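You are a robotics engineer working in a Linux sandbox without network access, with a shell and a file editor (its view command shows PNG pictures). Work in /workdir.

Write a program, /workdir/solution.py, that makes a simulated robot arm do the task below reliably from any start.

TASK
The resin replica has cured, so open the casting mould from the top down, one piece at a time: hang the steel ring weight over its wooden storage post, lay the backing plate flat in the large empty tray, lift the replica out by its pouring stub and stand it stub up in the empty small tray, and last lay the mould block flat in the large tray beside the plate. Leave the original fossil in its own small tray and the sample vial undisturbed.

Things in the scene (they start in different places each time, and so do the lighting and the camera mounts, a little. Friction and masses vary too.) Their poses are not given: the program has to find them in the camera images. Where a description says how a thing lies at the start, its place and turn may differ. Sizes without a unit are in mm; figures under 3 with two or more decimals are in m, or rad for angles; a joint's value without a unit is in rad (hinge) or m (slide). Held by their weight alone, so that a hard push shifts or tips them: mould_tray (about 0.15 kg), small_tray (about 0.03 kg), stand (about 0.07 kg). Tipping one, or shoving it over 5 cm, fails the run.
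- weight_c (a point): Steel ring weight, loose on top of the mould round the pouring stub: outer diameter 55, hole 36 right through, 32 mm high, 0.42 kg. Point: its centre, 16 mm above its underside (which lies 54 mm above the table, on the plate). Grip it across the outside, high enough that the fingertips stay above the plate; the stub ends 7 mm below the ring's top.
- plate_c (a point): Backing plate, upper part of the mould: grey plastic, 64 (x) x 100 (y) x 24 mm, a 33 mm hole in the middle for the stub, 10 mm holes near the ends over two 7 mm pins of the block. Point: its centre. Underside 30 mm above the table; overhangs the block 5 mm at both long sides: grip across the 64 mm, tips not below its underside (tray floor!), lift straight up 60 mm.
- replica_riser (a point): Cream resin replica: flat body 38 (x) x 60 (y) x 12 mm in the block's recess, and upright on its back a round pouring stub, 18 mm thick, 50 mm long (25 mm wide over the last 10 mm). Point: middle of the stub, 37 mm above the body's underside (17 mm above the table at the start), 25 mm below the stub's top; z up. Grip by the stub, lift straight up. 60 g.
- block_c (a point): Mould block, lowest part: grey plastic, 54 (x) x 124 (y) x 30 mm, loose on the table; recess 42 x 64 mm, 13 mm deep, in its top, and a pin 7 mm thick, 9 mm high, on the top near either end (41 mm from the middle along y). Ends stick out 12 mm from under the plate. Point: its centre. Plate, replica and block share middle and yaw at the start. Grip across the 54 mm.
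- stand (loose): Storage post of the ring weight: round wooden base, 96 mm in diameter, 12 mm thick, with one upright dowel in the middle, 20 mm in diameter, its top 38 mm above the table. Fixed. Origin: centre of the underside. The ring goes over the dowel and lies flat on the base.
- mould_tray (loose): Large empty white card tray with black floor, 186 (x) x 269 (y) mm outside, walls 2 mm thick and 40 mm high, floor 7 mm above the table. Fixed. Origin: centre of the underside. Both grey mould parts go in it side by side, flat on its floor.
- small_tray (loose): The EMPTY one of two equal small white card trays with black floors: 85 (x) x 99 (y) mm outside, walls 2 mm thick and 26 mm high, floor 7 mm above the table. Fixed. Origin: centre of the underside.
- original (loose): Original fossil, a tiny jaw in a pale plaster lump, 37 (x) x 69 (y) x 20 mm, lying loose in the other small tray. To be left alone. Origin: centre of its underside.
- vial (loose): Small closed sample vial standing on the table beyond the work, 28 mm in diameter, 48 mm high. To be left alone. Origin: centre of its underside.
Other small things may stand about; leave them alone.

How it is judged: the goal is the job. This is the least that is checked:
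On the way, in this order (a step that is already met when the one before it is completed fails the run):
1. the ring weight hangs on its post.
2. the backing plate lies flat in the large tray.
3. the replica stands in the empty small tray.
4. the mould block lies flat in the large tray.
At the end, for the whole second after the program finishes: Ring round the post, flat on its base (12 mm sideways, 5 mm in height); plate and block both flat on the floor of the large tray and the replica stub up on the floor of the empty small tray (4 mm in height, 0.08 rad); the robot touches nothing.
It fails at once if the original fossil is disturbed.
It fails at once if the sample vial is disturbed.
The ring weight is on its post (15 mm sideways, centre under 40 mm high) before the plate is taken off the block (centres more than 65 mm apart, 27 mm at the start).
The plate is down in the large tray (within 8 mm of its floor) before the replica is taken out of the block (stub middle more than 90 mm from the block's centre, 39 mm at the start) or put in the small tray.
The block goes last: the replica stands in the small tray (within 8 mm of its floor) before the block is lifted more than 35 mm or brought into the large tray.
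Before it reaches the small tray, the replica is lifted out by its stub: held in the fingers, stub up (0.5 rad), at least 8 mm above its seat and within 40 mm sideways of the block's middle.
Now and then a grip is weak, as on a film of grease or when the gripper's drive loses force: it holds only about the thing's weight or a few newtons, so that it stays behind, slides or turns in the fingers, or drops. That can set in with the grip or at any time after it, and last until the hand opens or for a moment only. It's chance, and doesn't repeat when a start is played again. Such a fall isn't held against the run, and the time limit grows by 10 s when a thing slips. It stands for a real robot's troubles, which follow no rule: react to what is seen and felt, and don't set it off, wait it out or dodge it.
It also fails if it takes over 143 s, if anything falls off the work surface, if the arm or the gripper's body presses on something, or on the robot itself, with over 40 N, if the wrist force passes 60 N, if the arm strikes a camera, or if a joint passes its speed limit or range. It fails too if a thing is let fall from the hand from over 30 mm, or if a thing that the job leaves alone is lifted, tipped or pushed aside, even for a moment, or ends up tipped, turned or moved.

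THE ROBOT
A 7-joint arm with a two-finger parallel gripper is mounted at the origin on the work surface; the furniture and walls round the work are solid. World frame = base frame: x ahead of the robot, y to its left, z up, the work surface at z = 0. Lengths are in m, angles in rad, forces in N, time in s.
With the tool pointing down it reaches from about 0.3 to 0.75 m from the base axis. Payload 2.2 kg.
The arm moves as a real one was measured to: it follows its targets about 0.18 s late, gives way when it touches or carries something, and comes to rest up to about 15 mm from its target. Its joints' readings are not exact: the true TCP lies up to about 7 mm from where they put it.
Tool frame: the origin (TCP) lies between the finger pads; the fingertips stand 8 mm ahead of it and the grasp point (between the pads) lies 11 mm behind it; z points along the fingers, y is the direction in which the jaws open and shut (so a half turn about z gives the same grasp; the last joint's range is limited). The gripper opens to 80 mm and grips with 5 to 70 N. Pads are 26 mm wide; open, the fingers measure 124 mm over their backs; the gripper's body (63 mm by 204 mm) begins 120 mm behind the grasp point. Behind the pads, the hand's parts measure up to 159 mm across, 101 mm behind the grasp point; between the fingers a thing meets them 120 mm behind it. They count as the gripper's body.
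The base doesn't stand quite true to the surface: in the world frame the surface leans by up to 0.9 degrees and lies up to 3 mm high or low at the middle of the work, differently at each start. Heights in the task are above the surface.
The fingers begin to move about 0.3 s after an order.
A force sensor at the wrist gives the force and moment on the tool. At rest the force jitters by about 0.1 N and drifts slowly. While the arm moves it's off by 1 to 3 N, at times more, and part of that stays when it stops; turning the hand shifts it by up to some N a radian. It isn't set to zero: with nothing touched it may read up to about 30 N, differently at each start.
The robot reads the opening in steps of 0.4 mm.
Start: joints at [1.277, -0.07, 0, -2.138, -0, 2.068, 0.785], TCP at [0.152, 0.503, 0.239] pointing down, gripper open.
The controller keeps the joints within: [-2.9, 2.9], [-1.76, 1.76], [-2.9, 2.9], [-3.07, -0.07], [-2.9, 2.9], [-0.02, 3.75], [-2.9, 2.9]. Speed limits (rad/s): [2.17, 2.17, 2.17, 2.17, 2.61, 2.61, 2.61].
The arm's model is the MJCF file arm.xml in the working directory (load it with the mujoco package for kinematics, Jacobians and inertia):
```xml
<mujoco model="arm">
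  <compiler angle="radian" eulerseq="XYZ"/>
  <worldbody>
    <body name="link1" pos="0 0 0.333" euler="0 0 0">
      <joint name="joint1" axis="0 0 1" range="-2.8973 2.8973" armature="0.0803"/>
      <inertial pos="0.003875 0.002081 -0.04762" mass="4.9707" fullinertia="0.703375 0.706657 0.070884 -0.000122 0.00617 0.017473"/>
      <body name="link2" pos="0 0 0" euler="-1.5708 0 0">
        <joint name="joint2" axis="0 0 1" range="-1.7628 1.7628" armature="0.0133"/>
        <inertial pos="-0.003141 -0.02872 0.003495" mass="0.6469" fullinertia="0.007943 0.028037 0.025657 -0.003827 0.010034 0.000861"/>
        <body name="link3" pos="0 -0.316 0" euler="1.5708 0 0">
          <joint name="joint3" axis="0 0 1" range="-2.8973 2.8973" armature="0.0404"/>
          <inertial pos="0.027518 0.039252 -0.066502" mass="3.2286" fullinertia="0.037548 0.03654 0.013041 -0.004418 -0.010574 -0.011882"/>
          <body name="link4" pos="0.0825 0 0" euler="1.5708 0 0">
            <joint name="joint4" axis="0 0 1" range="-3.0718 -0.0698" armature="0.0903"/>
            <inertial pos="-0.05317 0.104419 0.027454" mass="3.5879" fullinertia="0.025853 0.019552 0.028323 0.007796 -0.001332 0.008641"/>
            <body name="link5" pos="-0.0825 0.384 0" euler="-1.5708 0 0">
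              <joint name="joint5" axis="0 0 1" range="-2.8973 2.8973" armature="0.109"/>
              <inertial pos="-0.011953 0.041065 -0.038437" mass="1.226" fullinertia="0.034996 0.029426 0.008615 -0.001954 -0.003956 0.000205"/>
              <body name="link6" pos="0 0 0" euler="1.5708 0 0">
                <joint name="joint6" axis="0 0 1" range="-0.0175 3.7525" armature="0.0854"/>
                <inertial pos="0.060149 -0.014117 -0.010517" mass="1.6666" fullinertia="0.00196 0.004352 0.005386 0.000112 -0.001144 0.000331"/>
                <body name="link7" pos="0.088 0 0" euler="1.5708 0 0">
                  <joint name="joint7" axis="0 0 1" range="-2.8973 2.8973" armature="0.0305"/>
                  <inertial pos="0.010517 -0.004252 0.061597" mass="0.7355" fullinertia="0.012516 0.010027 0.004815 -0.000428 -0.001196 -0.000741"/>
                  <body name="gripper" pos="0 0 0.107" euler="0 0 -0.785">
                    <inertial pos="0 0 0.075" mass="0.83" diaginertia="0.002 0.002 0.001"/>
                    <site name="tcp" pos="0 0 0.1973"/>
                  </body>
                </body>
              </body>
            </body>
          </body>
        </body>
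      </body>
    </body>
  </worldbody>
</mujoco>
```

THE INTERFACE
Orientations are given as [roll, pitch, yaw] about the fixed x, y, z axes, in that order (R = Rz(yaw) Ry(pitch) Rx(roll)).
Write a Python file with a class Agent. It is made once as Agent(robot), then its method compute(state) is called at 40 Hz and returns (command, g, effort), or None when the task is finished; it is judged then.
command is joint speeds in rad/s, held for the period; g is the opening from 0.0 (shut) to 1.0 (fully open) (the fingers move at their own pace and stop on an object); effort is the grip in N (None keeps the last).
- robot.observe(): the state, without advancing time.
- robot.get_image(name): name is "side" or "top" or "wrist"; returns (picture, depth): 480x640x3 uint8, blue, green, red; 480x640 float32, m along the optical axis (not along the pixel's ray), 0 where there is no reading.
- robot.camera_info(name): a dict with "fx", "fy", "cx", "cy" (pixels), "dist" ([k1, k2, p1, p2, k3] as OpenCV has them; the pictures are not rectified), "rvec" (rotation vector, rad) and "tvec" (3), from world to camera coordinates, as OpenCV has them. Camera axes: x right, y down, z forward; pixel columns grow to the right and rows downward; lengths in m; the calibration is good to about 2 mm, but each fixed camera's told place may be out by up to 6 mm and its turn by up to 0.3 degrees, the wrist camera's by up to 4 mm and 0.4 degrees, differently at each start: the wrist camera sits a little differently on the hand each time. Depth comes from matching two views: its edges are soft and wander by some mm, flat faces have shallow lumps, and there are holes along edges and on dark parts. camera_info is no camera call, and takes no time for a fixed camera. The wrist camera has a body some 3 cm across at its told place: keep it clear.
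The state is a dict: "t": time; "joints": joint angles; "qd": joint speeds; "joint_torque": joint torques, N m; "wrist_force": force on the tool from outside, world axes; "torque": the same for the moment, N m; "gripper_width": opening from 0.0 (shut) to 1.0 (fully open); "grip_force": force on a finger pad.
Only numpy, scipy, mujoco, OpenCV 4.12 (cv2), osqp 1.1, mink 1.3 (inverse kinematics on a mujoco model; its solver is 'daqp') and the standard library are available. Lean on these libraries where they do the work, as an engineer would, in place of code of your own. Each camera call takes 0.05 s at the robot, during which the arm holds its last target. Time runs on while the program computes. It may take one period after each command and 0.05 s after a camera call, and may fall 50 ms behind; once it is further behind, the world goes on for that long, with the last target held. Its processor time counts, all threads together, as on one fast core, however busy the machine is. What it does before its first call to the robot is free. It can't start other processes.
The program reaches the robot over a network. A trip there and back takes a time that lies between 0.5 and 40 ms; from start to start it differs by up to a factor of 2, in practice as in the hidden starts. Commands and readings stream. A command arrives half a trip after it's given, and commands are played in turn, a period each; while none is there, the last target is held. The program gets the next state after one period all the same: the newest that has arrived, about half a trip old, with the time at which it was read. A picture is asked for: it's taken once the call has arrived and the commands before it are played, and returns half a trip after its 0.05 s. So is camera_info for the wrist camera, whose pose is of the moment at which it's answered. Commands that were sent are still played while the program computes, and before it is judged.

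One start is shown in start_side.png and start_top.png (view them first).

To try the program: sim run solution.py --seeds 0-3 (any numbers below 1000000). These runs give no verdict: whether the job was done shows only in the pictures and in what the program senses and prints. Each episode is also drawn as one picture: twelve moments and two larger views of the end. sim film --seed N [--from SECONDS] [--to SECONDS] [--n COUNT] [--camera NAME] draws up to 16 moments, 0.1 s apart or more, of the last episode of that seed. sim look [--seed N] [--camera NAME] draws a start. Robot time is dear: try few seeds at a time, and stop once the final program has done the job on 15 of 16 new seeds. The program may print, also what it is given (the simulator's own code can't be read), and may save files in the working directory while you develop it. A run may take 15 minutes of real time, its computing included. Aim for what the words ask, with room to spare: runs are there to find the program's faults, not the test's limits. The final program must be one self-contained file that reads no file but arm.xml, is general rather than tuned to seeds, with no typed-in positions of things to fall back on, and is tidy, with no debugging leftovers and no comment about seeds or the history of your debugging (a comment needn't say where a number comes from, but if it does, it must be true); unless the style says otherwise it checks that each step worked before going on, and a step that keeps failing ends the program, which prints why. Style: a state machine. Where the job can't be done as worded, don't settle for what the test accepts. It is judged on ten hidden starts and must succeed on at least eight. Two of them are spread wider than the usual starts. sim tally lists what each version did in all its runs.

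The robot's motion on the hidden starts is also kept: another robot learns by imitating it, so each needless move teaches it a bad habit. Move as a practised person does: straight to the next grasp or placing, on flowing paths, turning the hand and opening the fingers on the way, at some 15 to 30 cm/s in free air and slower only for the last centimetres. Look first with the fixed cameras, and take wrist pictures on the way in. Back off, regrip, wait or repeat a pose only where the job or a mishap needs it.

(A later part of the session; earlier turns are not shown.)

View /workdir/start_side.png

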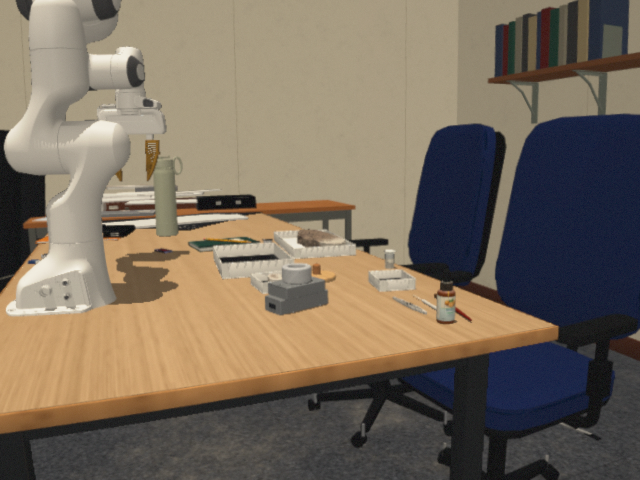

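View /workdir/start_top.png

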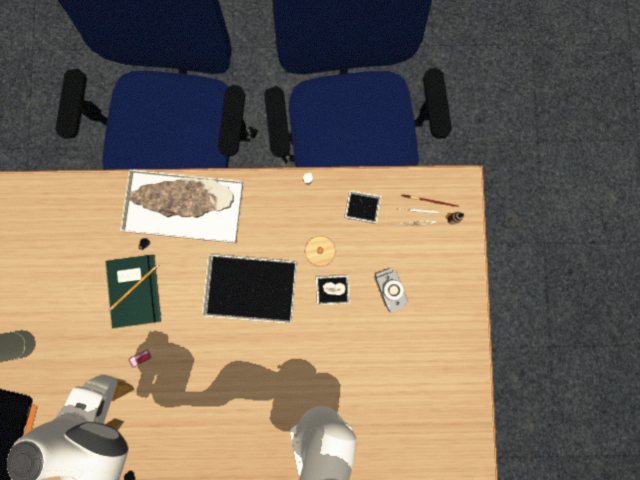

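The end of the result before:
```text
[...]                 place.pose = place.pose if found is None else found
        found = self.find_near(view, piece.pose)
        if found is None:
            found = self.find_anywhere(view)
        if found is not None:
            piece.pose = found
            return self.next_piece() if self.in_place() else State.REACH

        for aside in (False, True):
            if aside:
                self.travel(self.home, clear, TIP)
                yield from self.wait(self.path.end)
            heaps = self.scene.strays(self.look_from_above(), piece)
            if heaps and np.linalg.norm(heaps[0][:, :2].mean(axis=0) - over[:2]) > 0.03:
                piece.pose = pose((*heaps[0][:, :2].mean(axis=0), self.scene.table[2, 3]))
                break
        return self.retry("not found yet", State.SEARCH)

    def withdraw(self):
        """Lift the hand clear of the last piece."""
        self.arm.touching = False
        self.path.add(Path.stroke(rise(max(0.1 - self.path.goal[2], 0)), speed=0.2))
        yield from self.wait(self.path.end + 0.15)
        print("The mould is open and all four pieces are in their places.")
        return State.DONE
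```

```bash
cd /workdir; cat > drop.py <<'E'
import mujoco,numpy as np
rng=np.random.default_rng(0)
for name,(a,b,c,ms) in dict(plate=(.05,.032,.012,.13),block=(.062,.027,.015,.19)).items():
    walls=''.join(f'<geom type="box" pos="{x} {y} .02" size="{sx} {sy} .02" mass=".02"/>' for x,y,sx,sy in((.1335,0,.001,.093),(-.1335,0,.001,.093),(0,.092,.1345,.001),(0,-.092,.1345,.001)))
    m=mujoco.MjModel.from_xml_string(f'<mujoco><option timestep=".001" cone="elliptic"/><default><geom friction=".6" solref=".008 1"/></default><worldbody><geom type="plane" size="1 1 1"/><body><freejoint/><geom type="box" pos="0 0 .0035" size=".1345 .093 .0035" mass=".07"/>{walls}</body><body><freejoint/><geom type="box" size="{a} {b} {c}" mass="{ms}"/></body></worldbody></mujoco>')
    R=[]
    for i in range(200):
        d=mujoco.MjData(m);yaw=np.pi/2+rng.normal(0,.3);d.qpos[7:]=[rng.uniform(-.30,-.05),rng.normal(0,.02),.09+c,np.cos(yaw/2),0,0,np.sin(yaw/2)];d.qvel[6]=.25
        mujoco.mj_step(m,d,1500);M=d.xmat[2].reshape(3,3);R.append([np.degrees(np.arccos(M[2,2])),np.degrees(np.arcsin(abs(M[2,1])))])
    R=np.array(R);bins=[0,5,20,35,45,55,80,100,170,181];print(name,bins,np.histogram(R[:,0],bins)[0])
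E
python drop.py
```

```text
plate [0, 5, 20, 35, 45, 55, 80, 100, 170, 181] [108   1  18  24   6   0   5   0  20]
block [0, 5, 20, 35, 45, 55, 80, 100, 170, 181] [121   8   4   3   0   0  20   1  22]
/workdir/drop.py:9: RuntimeWarning: invalid value encountered in arccos
  mujoco.mj_step(m,d,1500);M=d.xmat[2].reshape(3,3);R.append([np.degrees(np.arccos(M[2,2])),np.degrees(np.arcsin(abs(M[2,1])))])
/workdir/drop.py:9: RuntimeWarning: invalid value encountered in arcsin
  mujoco.mj_step(m,d,1500);M=d.xmat[2].reshape(3,3);R.append([np.degrees(np.arccos(M[2,2])),np.degrees(np.arcsin(abs(M[2,1])))])
```

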